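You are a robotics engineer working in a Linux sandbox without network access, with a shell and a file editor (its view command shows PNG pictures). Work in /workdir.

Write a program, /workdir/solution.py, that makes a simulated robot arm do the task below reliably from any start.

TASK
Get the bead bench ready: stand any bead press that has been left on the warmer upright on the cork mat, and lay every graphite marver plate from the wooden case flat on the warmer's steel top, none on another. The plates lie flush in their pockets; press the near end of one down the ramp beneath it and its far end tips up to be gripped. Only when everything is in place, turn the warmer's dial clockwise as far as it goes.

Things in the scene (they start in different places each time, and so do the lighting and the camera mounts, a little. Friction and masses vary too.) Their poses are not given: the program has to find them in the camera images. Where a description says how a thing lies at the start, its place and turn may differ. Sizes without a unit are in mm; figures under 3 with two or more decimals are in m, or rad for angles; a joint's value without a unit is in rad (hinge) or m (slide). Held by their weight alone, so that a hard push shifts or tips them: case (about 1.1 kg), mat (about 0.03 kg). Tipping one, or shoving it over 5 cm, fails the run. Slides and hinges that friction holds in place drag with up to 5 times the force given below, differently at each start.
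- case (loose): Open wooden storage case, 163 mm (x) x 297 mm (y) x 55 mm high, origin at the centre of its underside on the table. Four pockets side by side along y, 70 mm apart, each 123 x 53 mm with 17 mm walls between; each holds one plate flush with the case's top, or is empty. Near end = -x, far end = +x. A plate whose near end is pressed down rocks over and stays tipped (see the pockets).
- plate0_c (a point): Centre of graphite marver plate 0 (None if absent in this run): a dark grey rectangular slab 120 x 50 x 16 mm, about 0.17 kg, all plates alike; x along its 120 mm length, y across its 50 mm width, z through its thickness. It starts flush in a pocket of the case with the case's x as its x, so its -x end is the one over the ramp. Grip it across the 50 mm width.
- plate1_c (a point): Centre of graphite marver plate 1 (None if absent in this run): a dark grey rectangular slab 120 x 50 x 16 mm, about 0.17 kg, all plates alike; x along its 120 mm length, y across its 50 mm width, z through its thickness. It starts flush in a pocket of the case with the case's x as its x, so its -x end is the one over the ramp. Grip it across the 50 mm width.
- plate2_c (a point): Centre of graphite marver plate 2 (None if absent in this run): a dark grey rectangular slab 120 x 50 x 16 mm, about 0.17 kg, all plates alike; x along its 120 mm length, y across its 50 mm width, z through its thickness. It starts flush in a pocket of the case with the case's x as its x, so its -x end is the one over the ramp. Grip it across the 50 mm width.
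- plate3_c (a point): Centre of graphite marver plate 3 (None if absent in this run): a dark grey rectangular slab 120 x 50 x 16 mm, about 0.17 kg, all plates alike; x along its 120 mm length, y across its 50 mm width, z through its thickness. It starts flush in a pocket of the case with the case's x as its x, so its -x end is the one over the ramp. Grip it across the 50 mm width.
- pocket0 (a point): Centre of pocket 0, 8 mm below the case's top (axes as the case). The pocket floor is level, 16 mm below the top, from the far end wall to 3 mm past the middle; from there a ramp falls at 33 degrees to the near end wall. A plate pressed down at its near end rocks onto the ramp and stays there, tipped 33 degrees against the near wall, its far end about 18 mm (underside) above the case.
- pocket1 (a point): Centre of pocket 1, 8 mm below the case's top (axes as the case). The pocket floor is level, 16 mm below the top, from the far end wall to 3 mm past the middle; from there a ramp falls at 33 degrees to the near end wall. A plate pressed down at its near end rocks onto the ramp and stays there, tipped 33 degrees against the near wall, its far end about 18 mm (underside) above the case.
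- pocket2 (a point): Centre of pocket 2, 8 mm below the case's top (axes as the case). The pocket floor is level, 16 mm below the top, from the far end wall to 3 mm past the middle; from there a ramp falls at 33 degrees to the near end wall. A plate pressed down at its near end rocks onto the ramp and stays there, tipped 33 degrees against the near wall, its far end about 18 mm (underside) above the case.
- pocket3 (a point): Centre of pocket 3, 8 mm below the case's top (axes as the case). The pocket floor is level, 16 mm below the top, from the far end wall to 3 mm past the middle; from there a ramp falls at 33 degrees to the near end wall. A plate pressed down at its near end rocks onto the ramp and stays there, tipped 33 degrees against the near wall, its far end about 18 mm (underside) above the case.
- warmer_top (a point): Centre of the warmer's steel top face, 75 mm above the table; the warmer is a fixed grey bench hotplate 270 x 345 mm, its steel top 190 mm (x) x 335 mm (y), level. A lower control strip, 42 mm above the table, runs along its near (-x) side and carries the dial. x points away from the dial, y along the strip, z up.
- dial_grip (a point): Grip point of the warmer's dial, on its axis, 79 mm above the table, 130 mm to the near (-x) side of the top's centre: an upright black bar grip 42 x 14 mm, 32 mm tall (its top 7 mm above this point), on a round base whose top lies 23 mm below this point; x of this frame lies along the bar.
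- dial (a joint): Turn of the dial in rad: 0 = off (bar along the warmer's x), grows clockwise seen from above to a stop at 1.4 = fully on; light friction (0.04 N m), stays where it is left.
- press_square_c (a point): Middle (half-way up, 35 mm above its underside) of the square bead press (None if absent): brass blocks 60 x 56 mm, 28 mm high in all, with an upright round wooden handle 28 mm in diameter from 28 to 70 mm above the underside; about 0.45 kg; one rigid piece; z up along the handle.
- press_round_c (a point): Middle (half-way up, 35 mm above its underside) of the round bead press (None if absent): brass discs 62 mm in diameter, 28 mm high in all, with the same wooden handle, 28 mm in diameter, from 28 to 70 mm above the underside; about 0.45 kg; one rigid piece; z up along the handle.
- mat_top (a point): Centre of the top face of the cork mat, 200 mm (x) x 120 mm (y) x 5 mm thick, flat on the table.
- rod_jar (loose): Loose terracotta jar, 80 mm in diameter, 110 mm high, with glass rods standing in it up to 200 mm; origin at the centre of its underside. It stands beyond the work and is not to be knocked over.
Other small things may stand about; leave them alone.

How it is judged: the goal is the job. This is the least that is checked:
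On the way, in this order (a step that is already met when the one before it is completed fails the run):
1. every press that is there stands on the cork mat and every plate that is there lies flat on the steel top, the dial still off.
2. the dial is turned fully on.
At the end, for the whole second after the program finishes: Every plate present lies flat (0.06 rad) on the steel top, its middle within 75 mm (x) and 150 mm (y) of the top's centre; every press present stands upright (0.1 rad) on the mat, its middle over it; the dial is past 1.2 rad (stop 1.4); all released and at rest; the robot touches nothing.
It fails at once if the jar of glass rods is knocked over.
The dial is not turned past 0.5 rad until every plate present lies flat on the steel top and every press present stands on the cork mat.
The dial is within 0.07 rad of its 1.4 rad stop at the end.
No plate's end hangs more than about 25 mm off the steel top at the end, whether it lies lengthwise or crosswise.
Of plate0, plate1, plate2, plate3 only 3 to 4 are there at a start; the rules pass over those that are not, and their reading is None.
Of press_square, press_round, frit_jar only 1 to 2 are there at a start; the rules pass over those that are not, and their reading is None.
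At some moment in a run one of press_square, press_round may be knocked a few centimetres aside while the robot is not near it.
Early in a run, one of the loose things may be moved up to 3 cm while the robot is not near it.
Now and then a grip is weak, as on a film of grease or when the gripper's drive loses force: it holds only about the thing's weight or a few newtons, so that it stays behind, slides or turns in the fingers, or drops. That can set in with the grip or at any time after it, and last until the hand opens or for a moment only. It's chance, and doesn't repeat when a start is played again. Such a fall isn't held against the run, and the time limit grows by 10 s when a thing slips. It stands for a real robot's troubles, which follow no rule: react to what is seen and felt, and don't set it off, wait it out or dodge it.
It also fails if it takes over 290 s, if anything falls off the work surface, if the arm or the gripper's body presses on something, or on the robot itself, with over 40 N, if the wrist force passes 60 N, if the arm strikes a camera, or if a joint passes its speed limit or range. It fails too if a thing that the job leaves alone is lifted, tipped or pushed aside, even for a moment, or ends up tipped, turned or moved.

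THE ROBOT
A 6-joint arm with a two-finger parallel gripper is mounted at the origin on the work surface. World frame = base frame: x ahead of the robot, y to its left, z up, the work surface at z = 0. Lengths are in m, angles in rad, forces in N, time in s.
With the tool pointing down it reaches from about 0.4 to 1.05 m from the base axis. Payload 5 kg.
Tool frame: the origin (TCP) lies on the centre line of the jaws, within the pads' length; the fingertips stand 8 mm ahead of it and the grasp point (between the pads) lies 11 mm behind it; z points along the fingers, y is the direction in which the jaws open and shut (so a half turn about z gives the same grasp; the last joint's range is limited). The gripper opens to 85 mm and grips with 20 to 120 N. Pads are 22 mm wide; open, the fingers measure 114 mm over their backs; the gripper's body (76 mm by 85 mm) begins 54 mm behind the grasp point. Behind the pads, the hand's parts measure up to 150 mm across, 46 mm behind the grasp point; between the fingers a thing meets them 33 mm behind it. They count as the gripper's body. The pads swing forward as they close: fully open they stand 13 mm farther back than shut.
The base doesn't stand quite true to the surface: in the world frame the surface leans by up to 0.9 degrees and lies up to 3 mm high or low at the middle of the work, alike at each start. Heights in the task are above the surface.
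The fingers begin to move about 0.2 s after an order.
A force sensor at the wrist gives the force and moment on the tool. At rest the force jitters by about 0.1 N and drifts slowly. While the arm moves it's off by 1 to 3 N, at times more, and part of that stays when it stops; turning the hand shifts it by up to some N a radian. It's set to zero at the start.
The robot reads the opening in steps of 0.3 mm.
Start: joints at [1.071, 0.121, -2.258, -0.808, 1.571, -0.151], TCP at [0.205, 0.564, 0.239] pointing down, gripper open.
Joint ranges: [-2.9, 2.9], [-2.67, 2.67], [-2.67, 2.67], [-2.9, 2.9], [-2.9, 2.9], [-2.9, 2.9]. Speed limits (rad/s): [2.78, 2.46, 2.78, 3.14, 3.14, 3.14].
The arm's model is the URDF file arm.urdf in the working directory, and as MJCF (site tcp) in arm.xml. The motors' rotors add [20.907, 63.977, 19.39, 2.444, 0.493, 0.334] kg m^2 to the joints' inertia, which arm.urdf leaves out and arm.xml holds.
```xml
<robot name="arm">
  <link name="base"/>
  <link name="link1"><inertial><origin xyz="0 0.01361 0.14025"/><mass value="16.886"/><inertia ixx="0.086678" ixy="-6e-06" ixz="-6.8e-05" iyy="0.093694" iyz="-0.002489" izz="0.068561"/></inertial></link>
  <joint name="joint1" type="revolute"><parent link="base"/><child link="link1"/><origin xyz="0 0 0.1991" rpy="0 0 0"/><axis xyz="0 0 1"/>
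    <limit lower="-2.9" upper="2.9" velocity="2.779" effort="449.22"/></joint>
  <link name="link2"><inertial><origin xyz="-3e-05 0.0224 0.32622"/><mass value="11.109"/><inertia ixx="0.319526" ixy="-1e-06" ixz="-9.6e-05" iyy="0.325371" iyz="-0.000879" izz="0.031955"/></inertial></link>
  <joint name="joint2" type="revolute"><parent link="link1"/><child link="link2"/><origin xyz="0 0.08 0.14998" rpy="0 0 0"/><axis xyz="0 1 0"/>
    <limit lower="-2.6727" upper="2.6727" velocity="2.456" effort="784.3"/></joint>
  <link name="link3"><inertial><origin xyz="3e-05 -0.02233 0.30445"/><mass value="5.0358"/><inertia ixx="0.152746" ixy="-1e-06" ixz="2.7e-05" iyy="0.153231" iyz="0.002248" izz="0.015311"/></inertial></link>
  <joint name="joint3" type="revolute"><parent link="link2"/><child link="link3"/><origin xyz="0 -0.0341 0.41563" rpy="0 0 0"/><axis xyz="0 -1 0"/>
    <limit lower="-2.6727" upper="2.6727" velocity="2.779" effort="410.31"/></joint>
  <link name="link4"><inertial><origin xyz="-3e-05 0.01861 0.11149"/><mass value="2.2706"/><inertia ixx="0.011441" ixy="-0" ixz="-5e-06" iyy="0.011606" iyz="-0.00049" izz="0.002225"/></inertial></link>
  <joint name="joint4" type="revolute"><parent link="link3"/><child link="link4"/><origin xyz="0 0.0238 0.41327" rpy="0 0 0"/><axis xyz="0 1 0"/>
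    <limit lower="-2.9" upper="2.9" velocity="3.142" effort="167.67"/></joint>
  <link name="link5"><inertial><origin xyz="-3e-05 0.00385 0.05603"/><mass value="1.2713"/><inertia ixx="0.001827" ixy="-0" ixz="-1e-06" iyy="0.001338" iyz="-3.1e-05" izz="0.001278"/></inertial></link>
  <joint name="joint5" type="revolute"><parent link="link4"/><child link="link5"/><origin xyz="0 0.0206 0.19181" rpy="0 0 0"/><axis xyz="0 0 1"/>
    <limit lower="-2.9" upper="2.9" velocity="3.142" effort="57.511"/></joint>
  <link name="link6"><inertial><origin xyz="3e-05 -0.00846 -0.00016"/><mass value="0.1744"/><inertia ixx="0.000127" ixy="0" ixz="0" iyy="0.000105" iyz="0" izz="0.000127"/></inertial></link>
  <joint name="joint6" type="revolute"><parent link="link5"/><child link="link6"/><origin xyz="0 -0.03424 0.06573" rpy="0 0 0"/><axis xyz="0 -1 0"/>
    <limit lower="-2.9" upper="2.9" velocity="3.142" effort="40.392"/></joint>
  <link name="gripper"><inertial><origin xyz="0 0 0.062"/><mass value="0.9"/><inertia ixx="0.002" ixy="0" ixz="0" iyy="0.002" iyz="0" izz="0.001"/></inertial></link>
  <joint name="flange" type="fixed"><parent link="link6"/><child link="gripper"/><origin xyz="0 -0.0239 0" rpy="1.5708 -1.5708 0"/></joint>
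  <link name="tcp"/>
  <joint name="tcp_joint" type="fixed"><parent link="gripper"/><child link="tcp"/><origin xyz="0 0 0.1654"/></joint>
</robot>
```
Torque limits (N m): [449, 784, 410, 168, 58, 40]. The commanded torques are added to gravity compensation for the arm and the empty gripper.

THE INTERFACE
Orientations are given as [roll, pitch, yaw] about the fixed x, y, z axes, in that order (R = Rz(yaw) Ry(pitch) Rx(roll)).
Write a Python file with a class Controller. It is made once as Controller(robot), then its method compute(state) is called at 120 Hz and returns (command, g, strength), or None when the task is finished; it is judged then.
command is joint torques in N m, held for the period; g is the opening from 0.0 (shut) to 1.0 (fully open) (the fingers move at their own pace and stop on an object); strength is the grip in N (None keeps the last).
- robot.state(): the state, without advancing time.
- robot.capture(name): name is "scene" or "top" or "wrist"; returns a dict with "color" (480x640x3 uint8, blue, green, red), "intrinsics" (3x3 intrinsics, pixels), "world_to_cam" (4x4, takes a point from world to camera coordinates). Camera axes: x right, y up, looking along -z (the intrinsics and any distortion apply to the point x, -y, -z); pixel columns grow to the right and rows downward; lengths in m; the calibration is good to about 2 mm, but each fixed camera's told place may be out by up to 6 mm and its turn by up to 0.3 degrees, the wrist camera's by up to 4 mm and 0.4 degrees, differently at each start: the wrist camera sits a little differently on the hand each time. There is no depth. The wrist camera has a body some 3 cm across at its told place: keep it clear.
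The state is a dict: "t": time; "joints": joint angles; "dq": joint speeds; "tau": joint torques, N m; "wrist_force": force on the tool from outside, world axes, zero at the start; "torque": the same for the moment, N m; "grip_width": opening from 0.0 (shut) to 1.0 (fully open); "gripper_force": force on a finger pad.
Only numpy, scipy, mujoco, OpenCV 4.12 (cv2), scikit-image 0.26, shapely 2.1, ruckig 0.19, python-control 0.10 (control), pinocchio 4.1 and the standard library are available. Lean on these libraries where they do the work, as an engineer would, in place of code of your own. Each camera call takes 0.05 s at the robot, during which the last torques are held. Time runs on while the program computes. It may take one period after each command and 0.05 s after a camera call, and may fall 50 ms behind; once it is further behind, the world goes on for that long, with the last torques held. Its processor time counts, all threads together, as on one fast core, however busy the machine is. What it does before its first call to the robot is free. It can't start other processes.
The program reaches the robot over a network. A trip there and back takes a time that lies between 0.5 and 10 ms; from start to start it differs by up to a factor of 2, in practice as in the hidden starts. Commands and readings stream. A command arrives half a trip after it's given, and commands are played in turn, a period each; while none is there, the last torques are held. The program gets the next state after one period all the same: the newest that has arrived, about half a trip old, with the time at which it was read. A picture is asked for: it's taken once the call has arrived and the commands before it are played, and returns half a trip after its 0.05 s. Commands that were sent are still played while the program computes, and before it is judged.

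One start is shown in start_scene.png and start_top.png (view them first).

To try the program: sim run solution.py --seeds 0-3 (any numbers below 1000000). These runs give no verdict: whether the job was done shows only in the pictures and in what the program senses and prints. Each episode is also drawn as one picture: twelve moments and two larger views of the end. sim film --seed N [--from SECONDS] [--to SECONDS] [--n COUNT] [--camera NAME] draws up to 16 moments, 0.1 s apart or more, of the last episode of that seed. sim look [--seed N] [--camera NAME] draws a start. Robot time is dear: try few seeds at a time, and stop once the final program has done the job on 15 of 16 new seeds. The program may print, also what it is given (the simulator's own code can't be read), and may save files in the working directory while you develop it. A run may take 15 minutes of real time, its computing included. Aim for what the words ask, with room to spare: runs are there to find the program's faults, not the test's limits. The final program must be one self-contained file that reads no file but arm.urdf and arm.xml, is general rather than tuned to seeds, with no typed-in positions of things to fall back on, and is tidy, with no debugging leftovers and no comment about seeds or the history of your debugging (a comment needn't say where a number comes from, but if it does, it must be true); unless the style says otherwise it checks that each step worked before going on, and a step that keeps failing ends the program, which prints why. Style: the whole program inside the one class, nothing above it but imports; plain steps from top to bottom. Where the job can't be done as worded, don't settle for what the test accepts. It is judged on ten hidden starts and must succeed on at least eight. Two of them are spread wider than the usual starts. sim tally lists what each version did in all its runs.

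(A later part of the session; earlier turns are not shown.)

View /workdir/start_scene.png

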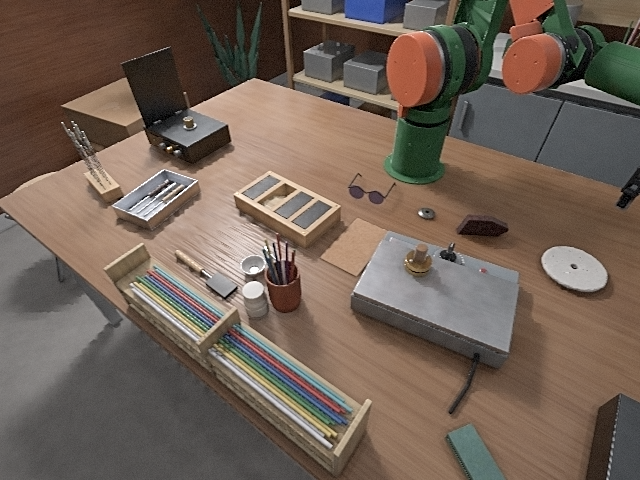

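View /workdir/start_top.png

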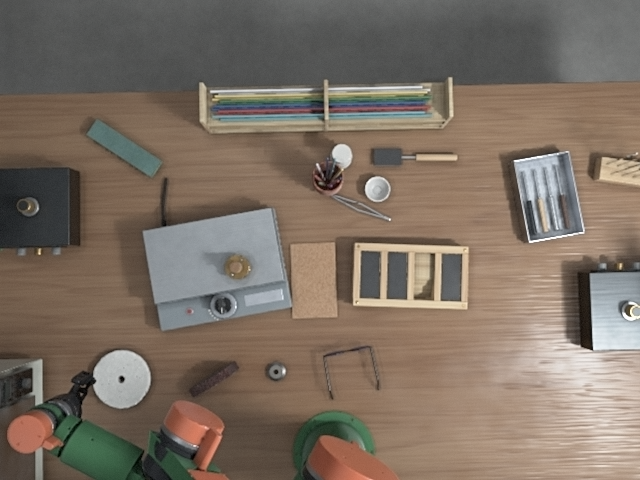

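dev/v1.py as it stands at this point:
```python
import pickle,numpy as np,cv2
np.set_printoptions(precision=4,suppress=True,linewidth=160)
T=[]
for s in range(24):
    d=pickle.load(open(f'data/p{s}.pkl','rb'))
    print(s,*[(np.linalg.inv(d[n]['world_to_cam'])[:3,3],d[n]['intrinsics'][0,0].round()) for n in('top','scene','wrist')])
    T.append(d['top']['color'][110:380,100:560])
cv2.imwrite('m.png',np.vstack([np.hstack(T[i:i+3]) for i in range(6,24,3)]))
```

```bash
cd /workdir; cat > solution.py <<'E'
import itertools

import cv2
import mujoco
import numpy as np
from scipy.interpolate import BPoly, CubicSpline
from scipy.optimize import differential_evolution, least_squares
from scipy.spatial.transform import Rotation, Slerp


class Controller:
    """Gets the bead bench ready: presses to the mat, plates to the warmer, then the dial.

    The steps are generators that yield one joint reference per control period. Poses are
    4x4 matrices in the frame of the table surface, whose lean and height are measured.
    """

    # Sizes of the things, m and rad.
    PLATE = np.array([0.120, 0.050, 0.016])
    CASE = np.array([0.163, 0.297, 0.055])
    POCKET_Y = (-0.105, -0.035, 0.035, 0.105)
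    RAMP = np.radians(33)
    STEEL = np.array([0.190, 0.335, 0.075])
    WARMER = np.array([0.270, 0.345])
    DIAL = np.array([-0.130, 0.0, 0.079])
    DIAL_STOP = 1.4
    MAT = np.array([0.200, 0.120, 0.005])
    HANDLE = 0.028

    # The robot.
    PERIOD = 1 / 120
    STROKE = 0.085
    JOINT_RANGE = np.array([2.8, 2.6, 2.645, 2.8, 2.8, 2.8])
    JOINT_SPEED = np.array([1.4, 1.3, 1.5, 1.8, 1.8, 2.2])
    JOINT_ACCEL = np.array([3.5, 3.0, 4.0, 6.0, 6.0, 8.0])
    BANDWIDTH = np.array([18.0, 18.0, 18.0, 22.0, 26.0, 26.0])
    FINGER_ROW = 295  # the fingers fill the wrist picture below this row

    MAX_SETBACKS = 4

    def __init__(self, robot):
        cv2.setNumThreads(1)
        self.model = mujoco.MjModel.from_xml_path("arm.xml")
        self.model.opt.gravity[:] = 0
        self.data = mujoco.MjData(self.model)
        self.robot = robot
        self.state = robot.state()
        self.q_park = self.state["joints"].copy()
        self.q_ref = self.q_park.copy()
        self.integral = np.zeros(6)
        self.opening, self.strength = self.STROKE, 40.0

        # What the cameras measure: corrections to their mounts, the table's (z, roll, pitch),
        # and (x, y, yaw) of each thing once it is found.
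        self.est = {"wrist": np.zeros(6), "top": np.zeros(6), "table": np.zeros(3)}
        self.pockets = list(self.POCKET_Y)
        self.presses, self.plates, self.clutter = [], [], []
        self.steps = self.job()

    def compute(self, state):
        self.state = state
        try:
            self.q_ref, speed, accel = next(self.steps)
        except StopIteration:
            return None
        except RuntimeError as reason:
            print(f"Stopped at {state['t']:.0f} s: {reason}")
            return None
        w, error = self.BANDWIDTH, self.q_ref - state["joints"]
        self.integral += 5 * w**2 * error * self.PERIOD
        self.data.qpos[:], self.data.qvel[:] = state["joints"], speed
        self.data.qacc[:] = accel + w**2 * error + 1.7 * w * (speed - state["dq"]) + self.integral
        mujoco.mj_inverse(self.model, self.data)
        return self.data.qfrc_inverse.copy(), self.opening / self.STROKE, self.strength

    # ------------------------------------------------------------------ the job

    def job(self):
        yield from self.find_things()
        yield from self.calibrate()
        dial_on, least_left, setbacks = False, np.inf, 0
        while True:
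            yield from self.survey()
            presses = [press for press in self.presses if not self.on_mat(press)]
            strays = [plate for plate in self.plates if not self.laid(plate)]
            left = len(presses) + len(strays) + len(self.pockets) + (not dial_on)
            if left == 0:
                print(f"The bench is ready after {self.state['t']:.0f} s.")
                return
            setbacks = 0 if left < least_left else setbacks + 1
            least_left = min(left, least_left)
            if setbacks > self.MAX_SETBACKS:
                raise RuntimeError("the same step keeps failing")
            if presses:
                yield from self.move_press(presses[0])
            elif strays:
                yield from self.recover_plate(strays[0])
            elif self.pockets:
                yield from self.unpack_plate(self.pockets[0])
            else:
                dial_on = yield from self.turn_dial()

    def report(self, text):
        print(f"{self.state['t']:.1f} s: {text}")

    def find_things(self):
        """Find the warmer, the case and the mat anywhere within reach, in the top picture."""
        shot = yield from self.take("top")
        self.camera = np.linalg.inv(self.fk(self.q_ref)) @ np.linalg.inv(
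            self.robot.capture("wrist")["world_to_cam"])
        self.first_shot = self.backdrop = shot
        grid = self.grid((0.55, 0.0), (0.9, 1.5), 0.004)
        yaws = np.radians(np.arange(-48, 49, 3))
        view = self.sample(shot, grid, 0.06)
        in_reach = (np.abs(grid[..., 0] - 0.55) < 0.25) & (np.abs(grid[..., 1]) < 0.5)
        self.wood = np.median(view[in_reach & (view[..., 1] > 0.2)], axis=0)

        score, (x, y, yaw) = self.match(grid, [(self.grey(view), self.patch(self.WARMER))], yaws, in_reach)
        if score < 0.5:
            raise RuntimeError("the warmer is not in sight")
        self.est["warmer"] = np.array([x + 0.04 * np.cos(yaw), y + 0.04 * np.sin(yaw), yaw])
        self.find_case(shot, grid, yaws, in_reach & ~self.over_warmer(grid))
        self.find_mat(shot, grid, yaws, in_reach & ~self.over_warmer(grid))
        self.plate_count = len(self.pockets)
        self.press_count = len(self.find_presses(shot))
        self.presses = self.find_presses(shot)
        self.find_clutter(shot)
        self.report(f"{self.plate_count} plates and {self.press_count} presses")
        if self.plate_count < 3:
            raise RuntimeError("fewer than three plates are to be seen in the case")

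    def calibrate(self):
        """Fit the camera mounts and the table to pictures of the case and the warmer."""
        for _ in range(3):
            sightings = [(self.first_shot, "warmer")]
            case, warmer = self.frame("case"), self.frame("warmer")
            for name, point, distance, turn, lean in (
                    ("case", case @ [0, 0, self.CASE[2], 1], 0.30, -1.1, 0.15),
                    ("case", case @ [0, 0, self.CASE[2], 1], 0.28, 0.0, 0.5),
                    ("case", case @ [0, 0, self.CASE[2], 1], 0.30, 1.3, 0.15),
                    ("warmer", warmer @ [-0.03, 0, self.STEEL[2], 1], 0.36, 0.0, 0.1)):
                shot = yield from self.look_at(point[:3], distance, self.est[name][2] + turn, lean)
                sightings.append((shot, name))
            self.fit(sightings, ("case", "warmer"), (0.03, 0.02))
            if self.fit(sightings, ("case", "warmer", "wrist", "top", "table"), (0.012, 0.005, 0.003)):
                return
            self.report("the pictures disagree; calibrating again")
            for name in ("wrist", "top", "table"):
                self.est[name] = np.zeros_like(self.est[name])
            yield from self.survey()
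        raise RuntimeError("the cameras could not be calibrated")

    def survey(self):
        """Park the arm out of the top camera's way and see where everything lies now."""
        yield from self.travel(self.q_park)
        shot = yield from self.take("top")
        for name, find in (("case", self.find_case), ("mat", self.find_mat)):
            x, y, yaw = self.est[name]
            grid = self.grid((x, y), (0.5, 0.5), 0.003)
            near = np.linalg.norm(grid - (x, y), axis=-1) < 0.045
            find(shot, grid, yaw + np.radians(np.arange(-12, 13, 2)), near)
        self.find_clutter(shot)
        self.presses = self.find_presses(shot)
        if len(self.pockets) == self.plate_count:
            self.backdrop = shot
        self.plates = self.find_plates(shot, self.plate_count - len(self.pockets))
        if len(self.presses) < self.press_count:
            raise RuntimeError("a press is no longer in sight")

    def move_press(self, press):
        """Lift a press by its handle and stand it on the mat."""
        shot = yield from self.look_at(press[:3, 3] + [0, 0, 0.03], 0.23)
        seen = self.refine_press(shot, press)
        if seen is None:
            return self.report("the press is not where it was")
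        self.presses = [other for other in self.presses if other is not press]
        things, width = self.obstacles(), self.HANDLE + 0.030

        # The hand keeps its lean from grip to release, so the press stays upright.
        mat, spare = self.frame("mat"), self.press_count - 1 - sum(map(self.on_mat, self.presses))
        spots = np.array(list(itertools.product(np.arange(-0.06, 0.061, 0.01), (-0.015, 0, 0.015))))
        spot_cost = 0.3 * np.abs(spots[:, 1]) + 0.15 * np.abs(
            spots[:, 0] - 0.048 * (spare > 0))
        stands = mat @ self.pose(np.c_[spots, np.full(len(spots), self.MAT[2])])
        base = np.array([[0, 0, 0.045, 0.031]])
        spot_cost -= np.minimum(self.clearance(stands, base, things), 0.025)
        yaws, plans = np.arange(-2.4, 2.41, 0.3), []
        for lean in (0.0, 0.15, 0.3, 0.45):
            grips = self.hand(seen[:3, 3] + [0, 0, 0.045], yaws, lean)
            drops = self.hand(stands[:, None, :3, 3] + [0, 0, 0.045], yaws, lean)
            grip_cost = self.cost(grips, width, things) + 0.002 * np.abs(yaws)
            drop_cost = self.cost(drops, width, things) + 0.002 * np.abs(yaws) + spot_cost[:, None]
            plans.append((grip_cost.min() + drop_cost.min() + 0.01 * lean, grips[grip_cost.argmin()],
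                          drops.reshape(-1, 4, 4)[drop_cost.argmin()]))
        cost, grip, drop = min(plans, key=lambda plan: plan[0])
        if not np.isfinite(cost):
            raise RuntimeError("there is no room for the hand to move the press")

        load = self.in_hand(grip, seen, [[0, 0, 0.03, 0.04]])
        if not (yield from self.pick(grip, self.HANDLE, width, 0.045, things + [self.press_box(seen)])):
            return self.report("missed the press's handle")
        yield from self.move(self.raised(grip, 0.02), 0.15)
        yield from self.carry(self.raised(drop, 0.025), self.HANDLE, load, things)
        if self.holding(self.HANDLE):
            yield from self.set_down(drop, self.HANDLE)
        else:
            self.report("the press slipped out")
        yield from self.release(width, 0.05)

    def unpack_plate(self, y):
        """Tip the plate in the pocket at y, then take it to the warmer."""
        def in_pocket(x, z, pitch):
            return self.frame("case") @ self.pose([x, y, self.CASE[2] + z], pitch=pitch)

        self.opening = self.STROKE
        for _ in range(3):
            yaw = self.est["case"][2]
            shot = yield from self.look_at(in_pocket(0, 0, 0)[:3, 3], 0.21, yaw)
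            flush_view = self.plate_score(in_pocket(0, -0.008, 0), [shot])
            tipped = in_pocket(-0.0065, -0.009, -self.RAMP)
            tipped_view = self.plate_score(tipped, [shot])
            self.report(f"flush {flush_view:.2f} tipped {tipped_view:.2f}")
            if tipped_view > max(flush_view, 0.6):
                yield from self.lay_plate(tipped)
                return
            if not self.fit([(shot, "case")], ("case",), (0.03, 0.012, 0.004)):
                return self.report("the case is not as it was")
            yield from self.tip_plate(in_pocket(0, 0, 0))
        self.report("the plate does not stay tipped")

    def tip_plate(self, pocket):
        """Press the near end of a plate down its ramp with the shut fingers."""
        things = self.obstacles()
        leans = np.arange(0.0, 0.6, 0.05)
        # The pads' far corner does the pressing, 34 mm to the near side of the pocket's middle.
        pushes = pocket @ self.hand([-0.034, 0, 0], 0, leans) @ self.pose([-0.011, 0, -0.008])
        costs = self.cost(self.raised(pushes, 0.03), 0, things) + 0.02 * leans
        push = self.cheapest(pushes, costs + np.where(self.reachable(pushes), 0, np.inf), "press the plate")
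        self.opening = 0.0
        yield from self.travel(self.ik(self.raised(push, 0.025)))
        yield from self.settle_fingers()
        yield from self.move(self.raised(push, 0.002), 0.1)
        if not (yield from self.feel(self.raised(push, -0.013), 0.025, 6.0)):
            yield from self.feel(self.raised(push, -0.022), 0.008, 4.0)
        self.report(f"pressed {1000 * (self.fk(self.state['joints']) - push)[2, 3]:.1f}")
        yield from self.move(self.raised(push, 0.04), 0.15)
        self.opening = self.STROKE

    def recover_plate(self, plate):
        raise RuntimeError("stray plate")
        yield

    def lay_plate(self, plate):
        """Grip a plate across its width and lay it on a free place on the steel top."""
        things, width = self.obstacles(), self.PLATE[1] + 0.018
        leans = self.RAMP + np.arange(0.0, 0.31, 0.05)
        holds = self.plate_holds(0.032, leans)
        grips = plate @ holds
        slots = self.frame("warmer") @ np.array([
            self.pose([x, y, self.STEEL[2] + self.PLATE[2] / 2], yaw=yaw)
            for x in (0.042, -0.042) for y in (-0.076, 0.076) for yaw in (-np.pi / 2, np.pi / 2)])
        drops = slots[:, None] @ holds
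        taken = self.clearance(slots @ self.pose([0, 0, 0.01]), self.plate_spheres(), things) < 0.004
        costs = (self.cost(grips, width, things) + self.cost(drops, width, things) + 0.02 * leans
                 + np.where(taken, np.inf, 0)[:, None] + 0.001 * np.abs(self.ik(drops) - self.ik(grips))[..., 5])
        drop = self.cheapest(drops, costs, "move the plate")
        grip = grips[costs.min(axis=0).argmin()]

        if not (yield from self.pick(grip, self.PLATE[1], width, 0.035, things)):
            return self.report("missed the plate")
        out = self.pose(plate[:3, 0] * 0.012) @ self.raised(grip, 0.055)
        yield from self.move(out, 0.12)
        yield from self.take("wrist")
        load = self.in_hand(grip, plate, self.plate_spheres())
        yield from self.carry(self.raised(drop, 0.03), self.PLATE[1], load, things)
        yield from self.take("wrist")
        if self.holding(self.PLATE[1]):
            yield from self.set_down(drop, self.PLATE[1])
        else:
            self.report("the plate slipped out")
        yield from self.release(width, 0.04)

    def turn_dial(self):
        """Grip the dial's bar and turn it clockwise until its stop is felt."""
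        dial = self.frame("warmer") @ self.pose(self.DIAL)
        yaw = self.est["warmer"][2]
        shot = yield from self.look_at(dial[:3, 3], 0.19, yaw)

        def at(angle):
            return self.within_reach(self.hand(dial[:3, 3] + [0, 0, -0.006], yaw - angle, 0))

        if not (yield from self.pick(at(0), 0.014, 0.04, 0.035, self.obstacles(), 30.0)):
            return self.report("missed the dial")
        moment = self.state["torque"][2]
        stopped = lambda: self.state["torque"][2] - moment > 0.6
        if not (yield from self.follow([at(a) for a in np.linspace(0, 1.3, 14)], 2.0, stopped)):
            yield from self.follow([at(a) for a in np.linspace(1.3, 1.55, 5)], 2.5, stopped, steady=True)
        self.report(f"dial {yaw - np.arctan2(*self.fk(self.state['joints'])[1::-1, 0]):.3f}")
        yield from self.release(0.04, 0.04)
        shot = yield from self.look_at(dial[:3, 3], 0.19, yaw)
        return True

    # ------------------------------------------------------------------ gripping

    def pick(self, grip, size, width, above, things, strength=70.0):
        """Come down on a grip and close; True if something of the given size is held."""
        self.opening, self.strength = width, strength
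        yield from self.travel(self.ik(self.raised(grip, above)), things=things)
        yield from self.settle_fingers()
        blocked = yield from self.move(self.raised(grip, 0.004), 0.08, self.force_change(8.0))
        if not blocked:
            blocked = yield from self.move(grip, 0.02, self.force_change(6.0))
        if not blocked:
            self.opening = 0.0
            yield from self.settle_fingers()
        if not blocked and self.holding(size):
            return True
        yield from self.release(width, above)
        return False

    def holding(self, size):
        return abs(self.state["grip_width"] * self.STROKE - size) < 0.005

    def carry(self, goal, size, load, things):
        """Travel with a load, halting if it leaves the fingers."""
        yield from self.travel(self.ik(goal), load, things, lambda: not self.holding(size))

    def set_down(self, drop, size):
        """Lower the load until it is felt to stand."""
        if not (yield from self.feel(self.raised(drop, 0.005), 0.03, 4.0)):
            yield from self.feel(self.raised(drop, -0.005), 0.007, 3.0)
        self.report(f"set down {1000 * (self.fk(self.state['joints']) - drop)[2, 3]:.1f}")

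    def release(self, width, rise):
        self.opening = width
        yield from self.settle_fingers()
        yield from self.move(self.raised(self.fk(self.q_ref), rise), 0.2)
        self.opening = self.STROKE

    def settle_fingers(self):
        """Wait until the fingers have arrived, or have stopped on something."""
        widths = []
        while len(widths) < 45 or np.ptp(widths[-15:]) > 0.0005 and len(widths) < 240:
            widths.append(self.state["grip_width"] * self.STROKE)
            if abs(widths[-1] - self.opening) < 0.001:
                return
            yield from self.hold(self.PERIOD)

    def plate_holds(self, along, leans):
        """Hand poses in a plate's frame whose fingertips stay just above its underside."""
        leans = np.asarray(leans)
        height = -self.PLATE[2] / 2 + 0.0015 + 0.011 * np.abs(np.sin(leans))
        tips = np.stack(np.broadcast_arrays(along, 0, height), axis=-1)
        return self.hand(tips, 0, leans) @ self.pose([0, 0, -0.005])

    def plate_spheres(self):
        return np.array([[x, y, 0, 0.009] for x in np.linspace(-0.052, 0.052, 6) for y in (-0.017, 0.017)])

    def in_hand(self, grip, thing, spheres):
        spheres = np.array(spheres, float)
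        spheres[:, :3] = self.apply(np.linalg.inv(grip) @ thing, spheres[:, :3])
        return spheres

    # ------------------------------------------------------------------ what lies where

    def find_case(self, shot, grid, yaws, allowed):
        """Place the case by its pale frame and grey plates, and see which pockets are full."""
        def pockets(x, y):
            return sum(self.inside(x, y - middle, self.PLATE) for middle in self.pockets) > 0

        def frame(x, y):
            walls = self.inside(x, y, self.CASE) & ~self.inside(x, np.abs(np.abs(y) - 0.07) - 0.035, (0.123, 0.053))
            return walls, self.inside(x, y, self.CASE + 0.04) & ~self.inside(x, y, self.CASE)

        view = self.sample(shot, grid, self.CASE[2])
        pale = np.clip((view[..., 2] - self.wood[2]) / 0.03, 0, 1) * (1 - self.grey(view))
        layers = [(pale, frame)]
        if self.pockets:
            layers.append((self.grey(view), lambda x, y: (pockets(x, y), frame(x, y)[0])))
        score, self.est["case"] = self.match(grid, layers, yaws, allowed)
        if score < 0.4:
            raise RuntimeError("the case is not in sight")
        spots = self.grid((0, 0), self.PLATE[:2] - 0.015, 0.005)
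        self.pockets = [y for y in self.POCKET_Y if self.grey(self.sample(
            shot, self.apply(self.frame("case"), spots + (0, y)), self.CASE[2])).mean() > 0.6]

    def find_mat(self, shot, grid, yaws, allowed):
        """Place the mat by its colour and by its speckle, which the table's grain lacks."""
        view = self.sample(shot, grid, self.MAT[2])
        brightness = cv2.GaussianBlur(view[..., 0], (0, 0), 0.5)
        speckle = cv2.blur(np.minimum(np.abs(np.gradient(brightness, axis=1)), 0.012), (3, 3))
        plain = np.median(speckle)
        cork = (0.7 * np.clip((view[..., 2] - self.wood[2]) / 0.02, 0, 1)
                + 0.3 * np.clip((speckle - plain) / plain, 0, 1))
        hidden = ((self.grey(view) > 0.2) | self.over_warmer(grid)
                  | self.inside(*self.local("case", grid), self.CASE + 0.02))
        score, self.est["mat"] = self.match(
            grid, [(np.where(hidden, 0.2, cork), self.patch(self.MAT))], yaws, allowed)
        self.mat_score = score
        if score < 0.1:
            raise RuntimeError("the cork mat is not in sight")

    def find_presses(self, shot):
        """Poses of the presses' undersides, from the ring of brass around each handle."""
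        def ring(x, y):
            r = np.hypot(x, y)
            return (r > 0.016) & (r < 0.028), (r > 0.045) & (r < 0.055)

        grid = self.grid((0.52, 0.0), (0.56, 1.2), 0.003)
        allowed, found = ~self.inside(*self.local("case", grid), self.CASE + 0.02), []
        high = self.inside(*self.local("warmer", grid), self.STEEL)
        floor = np.where(high, self.STEEL[2], self.MAT[2])
        brass = self.brass(self.sample(shot, grid, floor + 0.028))
        for _ in range(2):
            score, (x, y, _) = self.match(grid, [(brass, ring)], [0.0], allowed)
            self.scores = getattr(self, "scores", []) + [round(float(score), 2)]
            if score > 0.35:
                distance = np.linalg.norm(grid - (x, y), axis=-1)
                found.append(self.pose([x, y, floor.flat[distance.argmin()]]))
                allowed &= distance > 0.05
        return found

    def refine_press(self, shot, press):
        """The press's pose from the outline of its brass in a wrist picture, or None."""
        grid = self.grid(press[:2, 3], (0.18, 0.18), 0.001)
        brass = self.brass(self.sample(shot, grid, press[2, 3] + 0.014)) > 0.5
        brass = cv2.morphologyEx(brass.astype(np.uint8), cv2.MORPH_OPEN, np.ones((3, 3)))
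        brass = cv2.morphologyEx(brass, cv2.MORPH_CLOSE, np.ones((5, 5)))
        outlines = cv2.findContours(brass, cv2.RETR_EXTERNAL, cv2.CHAIN_APPROX_SIMPLE)[0]
        blobs = [cv2.moments(cv2.convexHull(outline)) for outline in outlines]
        centres = [grid[0, 0] + 0.001 * np.array([b["m01"], b["m10"]]) / b["m00"]
                   for b in blobs if 2600 < b["m00"] < 5200]
        self.report(f"blobs {[b['m00'] for b in blobs]} {[(c - press[:2, 3]).round(4) for c in centres]}")
        if centres:
            return self.pose([*min(centres, key=lambda c: np.linalg.norm(c - press[:2, 3])), press[2, 3]])

    def find_plates(self, shot, count):
        """Rough poses of the plates that have left the case: new dark grey patches."""
        grid = self.grid((0.52, 0.0), (0.7, 1.3), 0.003)
        floor = np.where(self.inside(*self.local("warmer", grid), self.STEEL + 0.03), self.STEEL[2], 0.02)
        view, before = (self.sample(s, grid, floor + self.PLATE[2]) for s in (shot, self.backdrop))
        change = self.plateness(view) - self.plateness(before)
        new = np.clip((change - np.median(change)) / 0.3, 0, 1)
        x, y = self.local("case", grid)
        new[self.inside(x, y, self.CASE)] = 1
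        for middle in self.pockets:
            new[self.inside(x, y - middle, self.PLATE + 0.006)] = 0
        slab, found = new * self.grey(view), []
        for _ in range(count):
            # Look closely only around the largest patch that is left.
            middle = np.unravel_index(cv2.blur(slab, (17, 17)).argmax(), slab.shape)
            window = tuple(slice(max(i - 45, 0), i + 46) for i in middle)
            score, (x, y, yaw) = self.match(grid[window], [(slab[window], self.patch(self.PLATE, 0.008))],
                                            np.radians(np.arange(-90, 90, 3)), True)
            self.scores = getattr(self, "scores", []) + [round(float(score), 2)]
            height = floor.flat[np.linalg.norm(grid - (x, y), axis=-1).argmin()]
            found.append(self.pose([x, y, height + self.PLATE[2] / 2], yaw=yaw))
            slab[self.inside(*self.local(found[-1], grid), self.PLATE + 0.008)] = 0
        return found

    def find_clutter(self, shot):
        """Boxes around the rod jar and around the small grey and white things on the table."""
        grid = self.grid((0.55, 0.0), (0.7, 1.3), 0.004)
        red = np.clip((self.wood[2] - self.sample(shot, grid, 0.11)[..., 2]) / 0.1, 0, 1)
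        disc = lambda x, y: (np.hypot(x, y) < 0.04, np.abs(np.hypot(x, y) - 0.06) < 0.01)
        score, (x, y, _) = self.match(grid, [(red, disc)], [0.0], grid[..., 0] > 0.4)
        self.jar = [(self.pose([x, y, 0]), (0, 0, 0.205), 0.055)] if score > 0.2 else []
        if shot is self.first_shot:
            odd = (self.grey(self.sample(shot, grid, 0.03)) > 0.5) & ~self.over_warmer(grid, 0.05)
            odd &= ~self.inside(*self.local("case", grid), self.CASE + 0.02)
            for outline in cv2.findContours(odd.astype(np.uint8), cv2.RETR_EXTERNAL, cv2.CHAIN_APPROX_SIMPLE)[0]:
                centre, size, angle = cv2.minAreaRect(outline[:, 0, ::-1].copy())
                size = 0.004 * (np.array(size) + 1)
                if 0.01 < size.min() < 0.1:
                    pose = self.pose([*(grid[0, 0] + 0.004 * np.array(centre)), 0], yaw=np.radians(angle))
                    self.clutter.append((pose, (*(size / 2), min(1.4 * size.min(), 0.09)), 0.0))

    def over_warmer(self, points, margin=0.0):
        x, y = self.local("warmer", points)
        return self.inside(x + 0.04, y, self.WARMER + margin)

    def on_mat(self, press):
        return press[2, 3] < 0.02 and bool(self.inside(*self.local("mat", press[:2, 3]), self.MAT - 0.03))

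    def laid(self, plate):
        """True if a plate lies wholly on the steel top, clear of the others."""
        spheres = self.plate_spheres()
        others = [self.plate_box(other) for other in self.plates if other is not plate]
        return bool(self.inside(*self.local("warmer", self.apply(plate, spheres[:, :3])), self.STEEL).all()
                    and (not others or self.clearance(plate, spheres, others) > 0))

    # ------------------------------------------------------------------ pictures

    def take(self, camera):
        """A picture as three channels of log ratios: brightness, red over blue, and yellowness."""
        yield from self.hold(0.2)
        shot = dict(self.robot.capture(camera), camera=camera)
        blue, green, red = cv2.split(cv2.log(cv2.GaussianBlur(shot["color"].astype(np.float32), (0, 0), 0.7) + 8))
        shot["channels"] = cv2.merge([(blue + green + red) / 3, red - blue, green - 0.55 * blue - 0.45 * red])
        return shot

    def look_at(self, point, distance, yaw=0.0, lean=0.0):
        """Bring the wrist camera over a point, as near the given yaw and lean as there is room."""
        turns, leans = np.meshgrid(np.arange(-1.5, 1.51, 0.25), np.arange(0, 0.51, 0.05))
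        poses = self.hand([0, 0, 0], yaw + turns, lean + leans)
        sight = self.camera @ [0, 0.17 * distance, -distance, 1]
        poses[..., :3, 3] = point - (poses @ sight)[..., :3]
        costs = self.cost(poses, self.STROKE, self.obstacles()) + 0.02 * (np.abs(turns) + leans)
        yield from self.travel(self.ik(self.cheapest(poses, costs, "take a picture")))
        return (yield from self.take("wrist"))

    def to_camera(self, shot):
        mount = self.est[shot["camera"]]
        return self.pose(mount[:3], *mount[3:]) @ shot["world_to_cam"] @ self.table()

    def project(self, shot, points):
        rays = self.apply(self.to_camera(shot), points) * (1, -1, -1) @ shot["intrinsics"].T
        return rays[..., :2] / rays[..., 2:]

    def sample(self, shot, points, height=None):
        """The picture's channels at a table of points, taken at a height if one is given."""
        if height is not None:
            points = np.dstack([points[..., :2], np.broadcast_to(height, points.shape[:2])])
        return cv2.remap(shot["channels"], self.project(shot, points).astype(np.float32), None,
                         cv2.INTER_LINEAR, borderMode=cv2.BORDER_REPLICATE)

    def in_view(self, shot, points):
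        u, v = np.moveaxis(self.project(shot, points), -1, 0)
        return (u > 3) & (u < 636) & (v > 3) & (v < (self.FINGER_ROW if shot["camera"] == "wrist" else 476))

    def grey(self, view):
        return np.clip((self.wood[1] - 0.21 - view[..., 1]) / 0.1, 0, 1)

    def brass(self, view):
        return np.clip((view[..., 2] - self.wood[2] - 0.05) / 0.04, 0, 1) * (view[..., 1] > 0.15)

    @staticmethod
    def plateness(view):
        return -view[..., 0] - 2 * view[..., 1]

    @staticmethod
    def grid(centre, size, step):
        axes = [c + step * np.arange(-round(s / 2 / step), round(s / 2 / step) + 1) for c, s in zip(centre, size)]
        return np.dstack(np.meshgrid(*axes, indexing="ij"))

    def patch(self, size, rim=0.018):
        """A pattern for match: a rectangle against a rim around it."""
        return lambda x, y: (self.inside(x, y, size), self.inside(x, y, size + 2 * rim) & ~self.inside(x, y, size))

    def match(self, grid, layers, yaws, allowed):
        """Best score and (x, y, yaw) of patterns, each to be high on one mask and low on another."""
        cells = self.grid((0, 0), (0.52, 0.52), grid[1, 0, 0] - grid[0, 0, 0]) + 1e-5
        best = (-np.inf, None)
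        for yaw in yaws:
            x, y = self.local(self.pose([0, 0, 0], yaw=yaw), cells)
            scores = 0
            for image, pattern in layers:
                high, low = pattern(x, y)
                kernel = (high / high.sum() - low / low.sum()).astype(np.float32)
                edge = min(np.argwhere(kernel).min(), len(kernel) - 1 - np.argwhere(kernel).max())
                kernel = kernel[edge:len(kernel) - edge, edge:len(kernel) - edge]
                scores = scores + cv2.filter2D(image.astype(np.float32), -1, kernel, borderType=cv2.BORDER_CONSTANT)
            scores = np.where(allowed, scores / len(layers), -np.inf)
            if scores.max() > best[0]:
                best = (scores.max(), np.array([*grid.reshape(-1, 2)[scores.argmax()], yaw]))
        return best

    def edges(self, name, shot):
        """Points on a thing's sharp edges and their outward normals, in its own frame."""
        if name == "case":
            boxes = [((0, y, self.CASE[2]), self.PLATE[:2] + 0.002, (0, 1, 2, 3)) for y in self.pockets]
        else:
            boxes = [((0, 0, 0.071), (0.192, 0.345), (0, 1, 3)), ((-0.135, 0, 0.042), (0.08, 0.345), (1, 2, 3))]
        points, normals = [], []
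        for centre, size, sides in boxes:
            for side in sides:
                normal = np.array([(1, 0, 0), (0, 1, 0), (-1, 0, 0), (0, -1, 0)][side])
                half = size[1 - side % 2] / 2 - 0.008
                for along in np.arange(-half, half, 0.007):
                    points.append(centre + normal * size[side % 2] / 2 + along * np.cross((0, 0, 1), normal))
                    normals.append(normal)
        points, normals = np.array(points), np.array(normals, float)
        keep = self.in_view(shot, self.apply(self.frame(name), points))
        if name == "warmer":  # a side that faces the camera hides the outline
            eye = np.linalg.inv(self.to_camera(shot) @ self.frame(name))[:3, 3]
            keep &= ((eye - points) * normals).sum(axis=1) < 0
        return points[keep], normals[keep]

    def fit(self, sightings, names, reaches):
        """Adjust the named estimates until model edges meet the pictures; True if they do."""
        spread = {"wrist": [0.002] * 3 + [0.004] * 3, "top": [0.004] * 3 + [0.003] * 3,
                  "table": [0.005, 0.01, 0.01], "case": [0.1, 0.1, 1.0], "warmer": [0.1, 0.1, 1.0]}
        scale = np.concatenate([spread[name] for name in names])
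        prior = np.concatenate([self.est[name] for name in names])
        cuts = np.cumsum([len(spread[name]) for name in names])[:-1]

        def misses(values):
            self.est.update(zip(names, np.split(prior + values * scale, cuts)))
            return [((self.project(shot, self.apply(self.frame(name), points)) - pixels) * across).sum(axis=1)
                    for shot, name, points, pixels, across in marks]

        values = np.zeros(len(prior))
        for reach in reaches:
            marks, steps = [], np.arange(-reach, reach, 0.00025)
            for shot, name in sightings:
                points, normals = self.edges(name, shot)
                if len(points) < 10:
                    return False
                lines = self.apply(self.frame(name), points[:, None] + steps[:, None] * normals[:, None])
                view = self.sample(shot, lines)
                profile = -self.plateness(view) if name == "case" else view[..., 1]
                peak = cv2.GaussianBlur(np.gradient(profile, axis=1), (13, 1), 2).argmax(axis=1)
                pixels = self.project(shot, lines[np.arange(len(peak)), peak])
                along = self.project(shot, lines[np.arange(len(peak)), peak]
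                                     + 0.001 * np.cross((0, 0, 1), normals) @ self.frame(name)[:3, :3].T) - pixels
                across = along[:, ::-1] * (1, -1) / np.linalg.norm(along, axis=1, keepdims=True)
                marks.append((shot, name, points, pixels, across))
            values = least_squares(lambda v: np.concatenate([*misses(v), 3 * v]), values,
                                   loss="soft_l1", x_scale="jac", max_nfev=15).x
            errors = misses(values)
        self.errors = [round(float(np.median(np.abs(e))), 2) for e in errors]
        return all(np.median(np.abs(error)) < 2.0 for error in errors)

    def plate_score(self, poses, shots, gap=0.002):
        """How well plate poses fit the pictures, 0 to 1: the contrast across their outlines."""
        poses = np.asarray(poses)
        flat = poses.reshape(-1, 4, 4)
        points, axes, faces = [], [], []
        for axis, count in ((0, 7), (1, 4), (2, 1)):
            a, b = np.delete(np.eye(3), axis, axis=0)
            for i, j, k in itertools.product((-1, 1), (-1, 1), (np.arange(count) + 0.5) / count * 2 - 1):
                points.append((i * a + j * b + k * np.eye(3)[axis]) * self.PLATE / 2)
                axes.append(np.eye(3)[axis])
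                faces.append((i * a, j * b))
        points, axes, faces = np.array(points), np.array(axes), np.array(faces)
        total, weight = 0, 1e-9
        for shot in shots:
            eye = np.linalg.inv(self.to_camera(shot) @ flat)[:, None, :3, 3] - points
            facing = np.einsum("npk,pfk->npf", eye, faces) > 0
            out = np.cross(eye, axes)
            out *= gap * np.sign((out * faces.sum(axis=1)).sum(axis=-1, keepdims=True)) / np.linalg.norm(
                out, axis=-1, keepdims=True)
            inner, outer = ((points + side * out) @ flat[:, :3, :3].transpose(0, 2, 1) + flat[:, None, :3, 3]
                            for side in (-1, 1))
            inner_view = self.sample(shot, inner)
            contrast = self.plateness(inner_view) - self.plateness(self.sample(shot, outer))
            outline = facing[..., 0] != facing[..., 1]
            seen = outline & self.in_view(shot, outer)
            total += (seen * np.clip(contrast / 0.3, 0, 1) * self.grey(inner_view)).sum(axis=1)
            weight += outline.sum(axis=1)
        return (total / weight).reshape(poses.shape[:-2])

    # ------------------------------------------------------------------ room for the hand

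    def obstacles(self):
        """Upright boxes with round corners: (pose of the underside, half x, half y, height, radius)."""
        warmer = self.frame("warmer")
        return [(self.pose([0, 0, -0.1]), (2, 2, 0.1), 0),
                (warmer, (0.095, 0.1725, self.STEEL[2]), 0),
                (warmer @ self.pose([-0.135, 0, 0]), (0.04, 0.1725, 0.042), 0),
                (warmer @ self.pose([self.DIAL[0], 0, 0]), (0, 0, 0.086), 0.022),
                (self.frame("case"), self.CASE * (0.5, 0.5, 1), 0),
                *self.jar, *self.clutter,
                *map(self.press_box, self.presses), *map(self.plate_box, self.plates)]

    @staticmethod
    def press_box(press):
        return press, (0, 0, 0.07), 0.038

    def plate_box(self, plate):
        return plate @ self.pose([0, 0, -self.PLATE[2] / 2]), self.PLATE * (0.5, 0.5, 1), 0

    def hand_spheres(self, width):
        """Spheres (x, y, z, radius) that cover the hand, the wrist and the camera."""
        half, tip = width / 2, 0.008 - 0.013 * (width / self.STROKE) ** 2.6
        side = [[x, half + 0.004, tip - 0.004, 0.004] for x in (-0.007, 0.007)]
        side += [[x, half + 0.007, tip - 0.018, 0.008] for x in (-0.004, 0.004)]
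        side += [[0, half + 0.012, tip - 0.038, 0.015], [0, 0.035 + half / 2, -0.066, 0.02]]
        side += [[x, -y, z, r] for x, y, z, r in side]
        return np.array(side + [[0, 0, -0.075, 0.03], [0, 0, -0.105, 0.045], [0, 0, -0.145, 0.045],
                                [0, 0, -0.21, 0.055], [*self.camera[:3, 3], 0.025], [0.05, 0, -0.15, 0.022]])

    def clearance(self, poses, spheres, things):
        """For each pose, the least distance from spheres moving with it to the obstacles."""
        centres = spheres[:, :3] @ np.swapaxes(poses[..., :3, :3], -1, -2) + poses[..., None, :3, 3]
        least = np.inf
        for pose, (half_x, half_y, height), radius in things:
            x, y, z = np.moveaxis((centres - pose[:3, 3]) @ pose[:3, :3], -1, 0)
            x, y, z = np.abs(x) - half_x, np.abs(y) - half_y, np.abs(z - height / 2) - height / 2
            flat = np.hypot(np.maximum(x, 0), np.maximum(y, 0)) + np.minimum(np.maximum(x, y), 0) - radius
            gap = np.hypot(np.maximum(flat, 0), np.maximum(z, 0)) + np.minimum(np.maximum(flat, z), 0)
            least = np.minimum(least, (gap - spheres[:, 3]).min(axis=-1))
        return least

    def cost(self, poses, width, things):
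        """Lower for hand poses with more room; infinite if out of reach or in collision."""
        spheres = self.hand_spheres(width)
        fingers = spheres[:, 3] < 0.01
        tips, body = (self.clearance(poses, spheres[part], things) for part in (fingers, ~fingers))
        possible = self.reachable(poses) & self.reachable(self.raised(poses, 0.04)) & (tips > 0) & (body > 0.003)
        return np.where(possible, -np.minimum(tips, 0.005) - np.minimum(body, 0.03), np.inf)

    @staticmethod
    def cheapest(poses, costs, purpose):
        if not np.isfinite(costs.min()):
            raise RuntimeError(f"there is no room for the hand to {purpose}")
        return poses.reshape(-1, 4, 4)[costs.argmin()]

    # ------------------------------------------------------------------ moving

    def hold(self, seconds):
        for _ in range(round(seconds / self.PERIOD)):
            yield self.q_ref, np.zeros(6), np.zeros(6)

    def travel(self, goal, load=None, things=None, stop=None):
        """Go to joint angles along the lowest arch that clears the obstacles."""
        if np.abs(goal - self.q_ref).max() < 1e-3:
            return
        things = self.obstacles() if things is None else things
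        spheres = self.hand_spheres(max(self.opening, self.state["grip_width"] * self.STROKE))
        spheres = spheres if load is None else np.vstack([spheres, load])
        ends, s, arches = self.fk(np.array([self.q_ref, goal])), np.linspace(0, 1, 41), []
        for rise in (0.0, 0.04, 0.08, 0.12, 0.17, 0.23, 0.3):
            tops = [self.ik(self.raised(end, max(ends[:, 2, 3].min() + rise - end[2, 3], 0))) for end in ends]
            tops = np.clip(tops, -self.JOINT_RANGE, self.JOINT_RANGE)
            path = BPoly(np.array([self.q_ref, *tops, goal])[:, None], [0, 1])
            room = self.clearance(self.fk(path(s)), spheres, things)
            wanted = np.minimum(0.03, np.minimum(room[0] + 0.1 * s, room[-1] + 0.1 * (1 - s)) - 0.002)
            arches.append(((room - wanted).min(), path))
            if arches[-1][0] >= 0:
                break
        yield from self.run(max(arches, key=lambda arch: arch[0])[1], 0.0, stop, braking=0.3)

    def move(self, goal, speed, stop=None, steady=False):
        """Go to a hand pose in a straight line; True if stopped on the way."""
        start, s = self.fk(self.q_ref), np.linspace(0, 1, 9)
        poses = self.pose(start[:3, 3] + s[:, None] * (goal - start)[:3, 3])
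        poses[:, :3, :3] = Slerp([0, 1], Rotation.from_matrix([start[:3, :3], goal[:3, :3]]))(s).as_matrix()
        seconds = np.linalg.norm((goal - start)[:3, 3]) / speed * (1.0 if steady else 1.9)
        return (yield from self.follow(poses, seconds, stop, steady))

    def feel(self, goal, speed, force):
        """Creep towards a pose until the force changes by so much; True if it did."""
        yield from self.hold(0.1)
        return (yield from self.move(goal, speed, self.force_change(force), steady=True))

    def force_change(self, limit):
        before = self.state["wrist_force"]
        return lambda: np.linalg.norm(self.state["wrist_force"] - before) > limit

    def follow(self, poses, seconds, stop=None, steady=False):
        joints = np.clip(self.ik(np.array(poses)), -self.JOINT_RANGE, self.JOINT_RANGE)
        path = CubicSpline(np.linspace(0, 1, len(joints)), joints)
        return (yield from self.run(path, seconds, stop, steady=steady))

    def run(self, path, seconds, stop=None, steady=False, braking=0.0):
        """Play a joint path within the speed limits; True if the stop condition ended it."""
        u = np.linspace(0, 1, 101)
        if steady:
            timing = CubicSpline(u, np.cumsum(np.minimum(1, 12 * u * (1 - u))))
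        else:
            timing = CubicSpline(u, 10 * u**3 - 15 * u**4 + 6 * u**5)
        motion = CubicSpline(u, path(timing(u) / timing(1)), bc_type="clamped")
        seconds = max(seconds, 0.25, (np.abs(motion(u, 1)) / self.JOINT_SPEED).max(),
                      np.sqrt((np.abs(motion(u, 2)) / self.JOINT_ACCEL).max()))
        yield from self.hold(3 * self.PERIOD)
        phase, rate, slowing, clock = 0.0, 1 / seconds, 0.0, self.state["t"]
        while phase < 1 and rate > 0:
            yield motion(phase), motion(phase, 1) * rate, motion(phase, 2) * rate**2 - motion(phase, 1) * slowing
            if stop and not slowing and stop():
                if not braking:
                    self.q_ref = self.state["joints"].copy()
                    return True
                slowing = rate / braking
            step, clock = min(self.state["t"] - clock, 3 * self.PERIOD), self.state["t"]
            phase, rate = phase + rate * step, rate - slowing * step
        self.q_ref = motion(min(phase, 1.0))
        return bool(slowing)

    # ------------------------------------------------------------------ geometry

    @staticmethod
    def pose(position, roll=0.0, pitch=0.0, yaw=0.0):
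        position = np.asarray(position, float)
        angles = np.stack(np.broadcast_arrays(roll, pitch, yaw), axis=-1)
        pose = np.tile(np.eye(4), (*np.broadcast_shapes(position.shape[:-1], angles.shape[:-1]), 1, 1))
        pose[..., :3, :3] = Rotation.from_euler("xyz", angles.reshape(-1, 3)).as_matrix().reshape(
            *angles.shape[:-1], 3, 3)
        pose[..., :3, 3] = position
        return pose

    def hand(self, position, yaw, lean):
        """The hand pointing down, its camera towards yaw and its body leaning that way."""
        return self.pose(position, np.pi, lean, yaw)

    @staticmethod
    def raised(poses, height):
        poses = poses.copy()
        poses[..., 2, 3] += height
        return poses

    def frame(self, name):
        x, y, yaw = self.est[name]
        return self.pose([x, y, 0], yaw=yaw)

    def table(self):
        height, roll, pitch = self.est["table"]
        return self.pose([0, 0, height], roll, pitch)

    @staticmethod
    def apply(pose, points):
        return points @ pose[:3, :points.shape[-1]].T + pose[:3, 3]

    def local(self, thing, points):
        """x and y of points in the frame of a thing, given by its name or its pose."""
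        pose = self.frame(thing) if isinstance(thing, str) else thing
        return np.moveaxis((points[..., :2] - pose[:2, 3]) @ pose[:2, :2], -1, 0)

    @staticmethod
    def inside(x, y, size):
        return (np.abs(x) < size[0] / 2) & (np.abs(y) < size[1] / 2)

    def fk(self, joints):
        poses = np.tile(np.eye(4), (*joints.shape[:-1], 1, 1))
        for q, pose in zip(joints.reshape(-1, 6), poses.reshape(-1, 4, 4)):
            self.data.qpos[:] = q
            mujoco.mj_kinematics(self.model, self.data)
            pose[:3, :3], pose[:3, 3] = self.data.site_xmat[0].reshape(3, 3), self.data.site_xpos[0]
        return np.linalg.inv(self.table()) @ poses

    def ik(self, poses):
        """Joint angles in closed form, with the elbow up and the wrist ahead of it."""
        poses, link = self.table() @ poses, self.model.body_pos
        axis = poses[..., :3, 2]
        wrist = poses[..., :3, 3] - axis * (self.model.site_pos[0, 2] - link[7, 1] - link[6, 1])
        x, y, z = np.moveaxis(wrist, -1, 0)
        q1 = np.arctan2(y, x) - np.arcsin(np.minimum(link[2:6, 1].sum() / np.hypot(x, y), 1))
        ahead = np.stack([np.cos(q1), np.sin(q1), 0 * q1], axis=-1)
        pitch = np.arctan2(-axis[..., 2], (axis * ahead).sum(axis=-1))
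        q5 = np.arccos(np.clip(np.cross(axis, ahead)[..., 2], -1, 1))
        forward = ahead * np.sin(pitch)[..., None] + np.multiply.outer(np.cos(pitch), (0, 0, 1))
        q6 = -np.arctan2((poses[..., :3, 1] * forward).sum(axis=-1), (poses[..., :3, 0] * forward).sum(axis=-1))
        joint4 = wrist - forward * (link[5, 2] + link[6, 2])
        out, up = (joint4 * ahead).sum(axis=-1), joint4[..., 2] - link[1, 2] - link[2, 2]
        upper, lower = link[3, 2], link[4, 2]
        bend = np.arccos(np.clip((out**2 + up**2 - upper**2 - lower**2) / (2 * upper * lower), -1, 1))
        q2 = np.arctan2(out, up) - np.arctan2(lower * np.sin(bend), upper + lower * np.cos(bend))
        return np.stack([q1, q2, -bend, pitch - q2 - bend, q5, q6], axis=-1)

    def reachable(self, poses):
        joints = self.ik(poses)
        return (np.abs(joints) < self.JOINT_RANGE).all(axis=-1) & (joints[..., 2] < -0.3) & (joints[..., 1] < 1.3)

    def within_reach(self, pose):
        """A hand pose leaned away from the base just enough for the elbow to allow it."""
        x, y, _ = pose[:3, 3]
        leaned = np.tile(pose, (60, 1, 1))
        turns = Rotation.from_rotvec(np.outer(np.linspace(0, 0.3, 60), (-y, x, 0)) / np.hypot(x, y))
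        leaned[:, :3, :3] = turns.as_matrix() @ pose[:3, :3]
        return leaned[self.reachable(leaned).argmax()]
E
cat > dev/off.py <<'E'
import sys,pickle,time,numpy as np,cv2
sys.path.insert(0,'.')
from solution import Controller
np.set_printoptions(precision=3,suppress=True,linewidth=200)
class R:
    def __init__(s,d): s.d=d
    def state(s): return s.d['st']
    def capture(s,n): return s.d[n]
def start(s):
    c=Controller(R(pickle.load(open(f'data/p{s}.pkl','rb')))); c.report=lambda t:None
    for _ in c.find_things(): pass
    return c
if __name__=='__main__':
  T=[]
  for s in range(int(sys.argv[1]),int(sys.argv[1])+24):
    t=time.time(); c=start(s); sh=c.first_shot
    print(s,round(time.time()-t,2),c.est['warmer'],c.est['case'],c.est['mat'],round(c.mat_score,2),len(c.pockets),c.scores[:2],len(c.jar))
    im=sh['color'].copy()
    for P,(a,b,h),r in c.obstacles()[1:]+[(c.frame('mat'),(.1,.06,.005),0)]:
        pts=c.apply(P,np.array([[i*(a+r),k*(b+r),h/(2 if r else 1)] for i,k in((1,1),(1,-1),(-1,-1),(-1,1))]))
        cv2.polylines(im,[c.project(sh,pts).round().astype(np.int32)],True,(0,255,0))
    T.append(im[130:370,110:540])
  cv2.imwrite('m.png',np.vstack([np.hstack(T[i:i+4]) for i in range(0,24,4)]))
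E
OMP_NUM_THREADS=1 python dev/off.py 0
```

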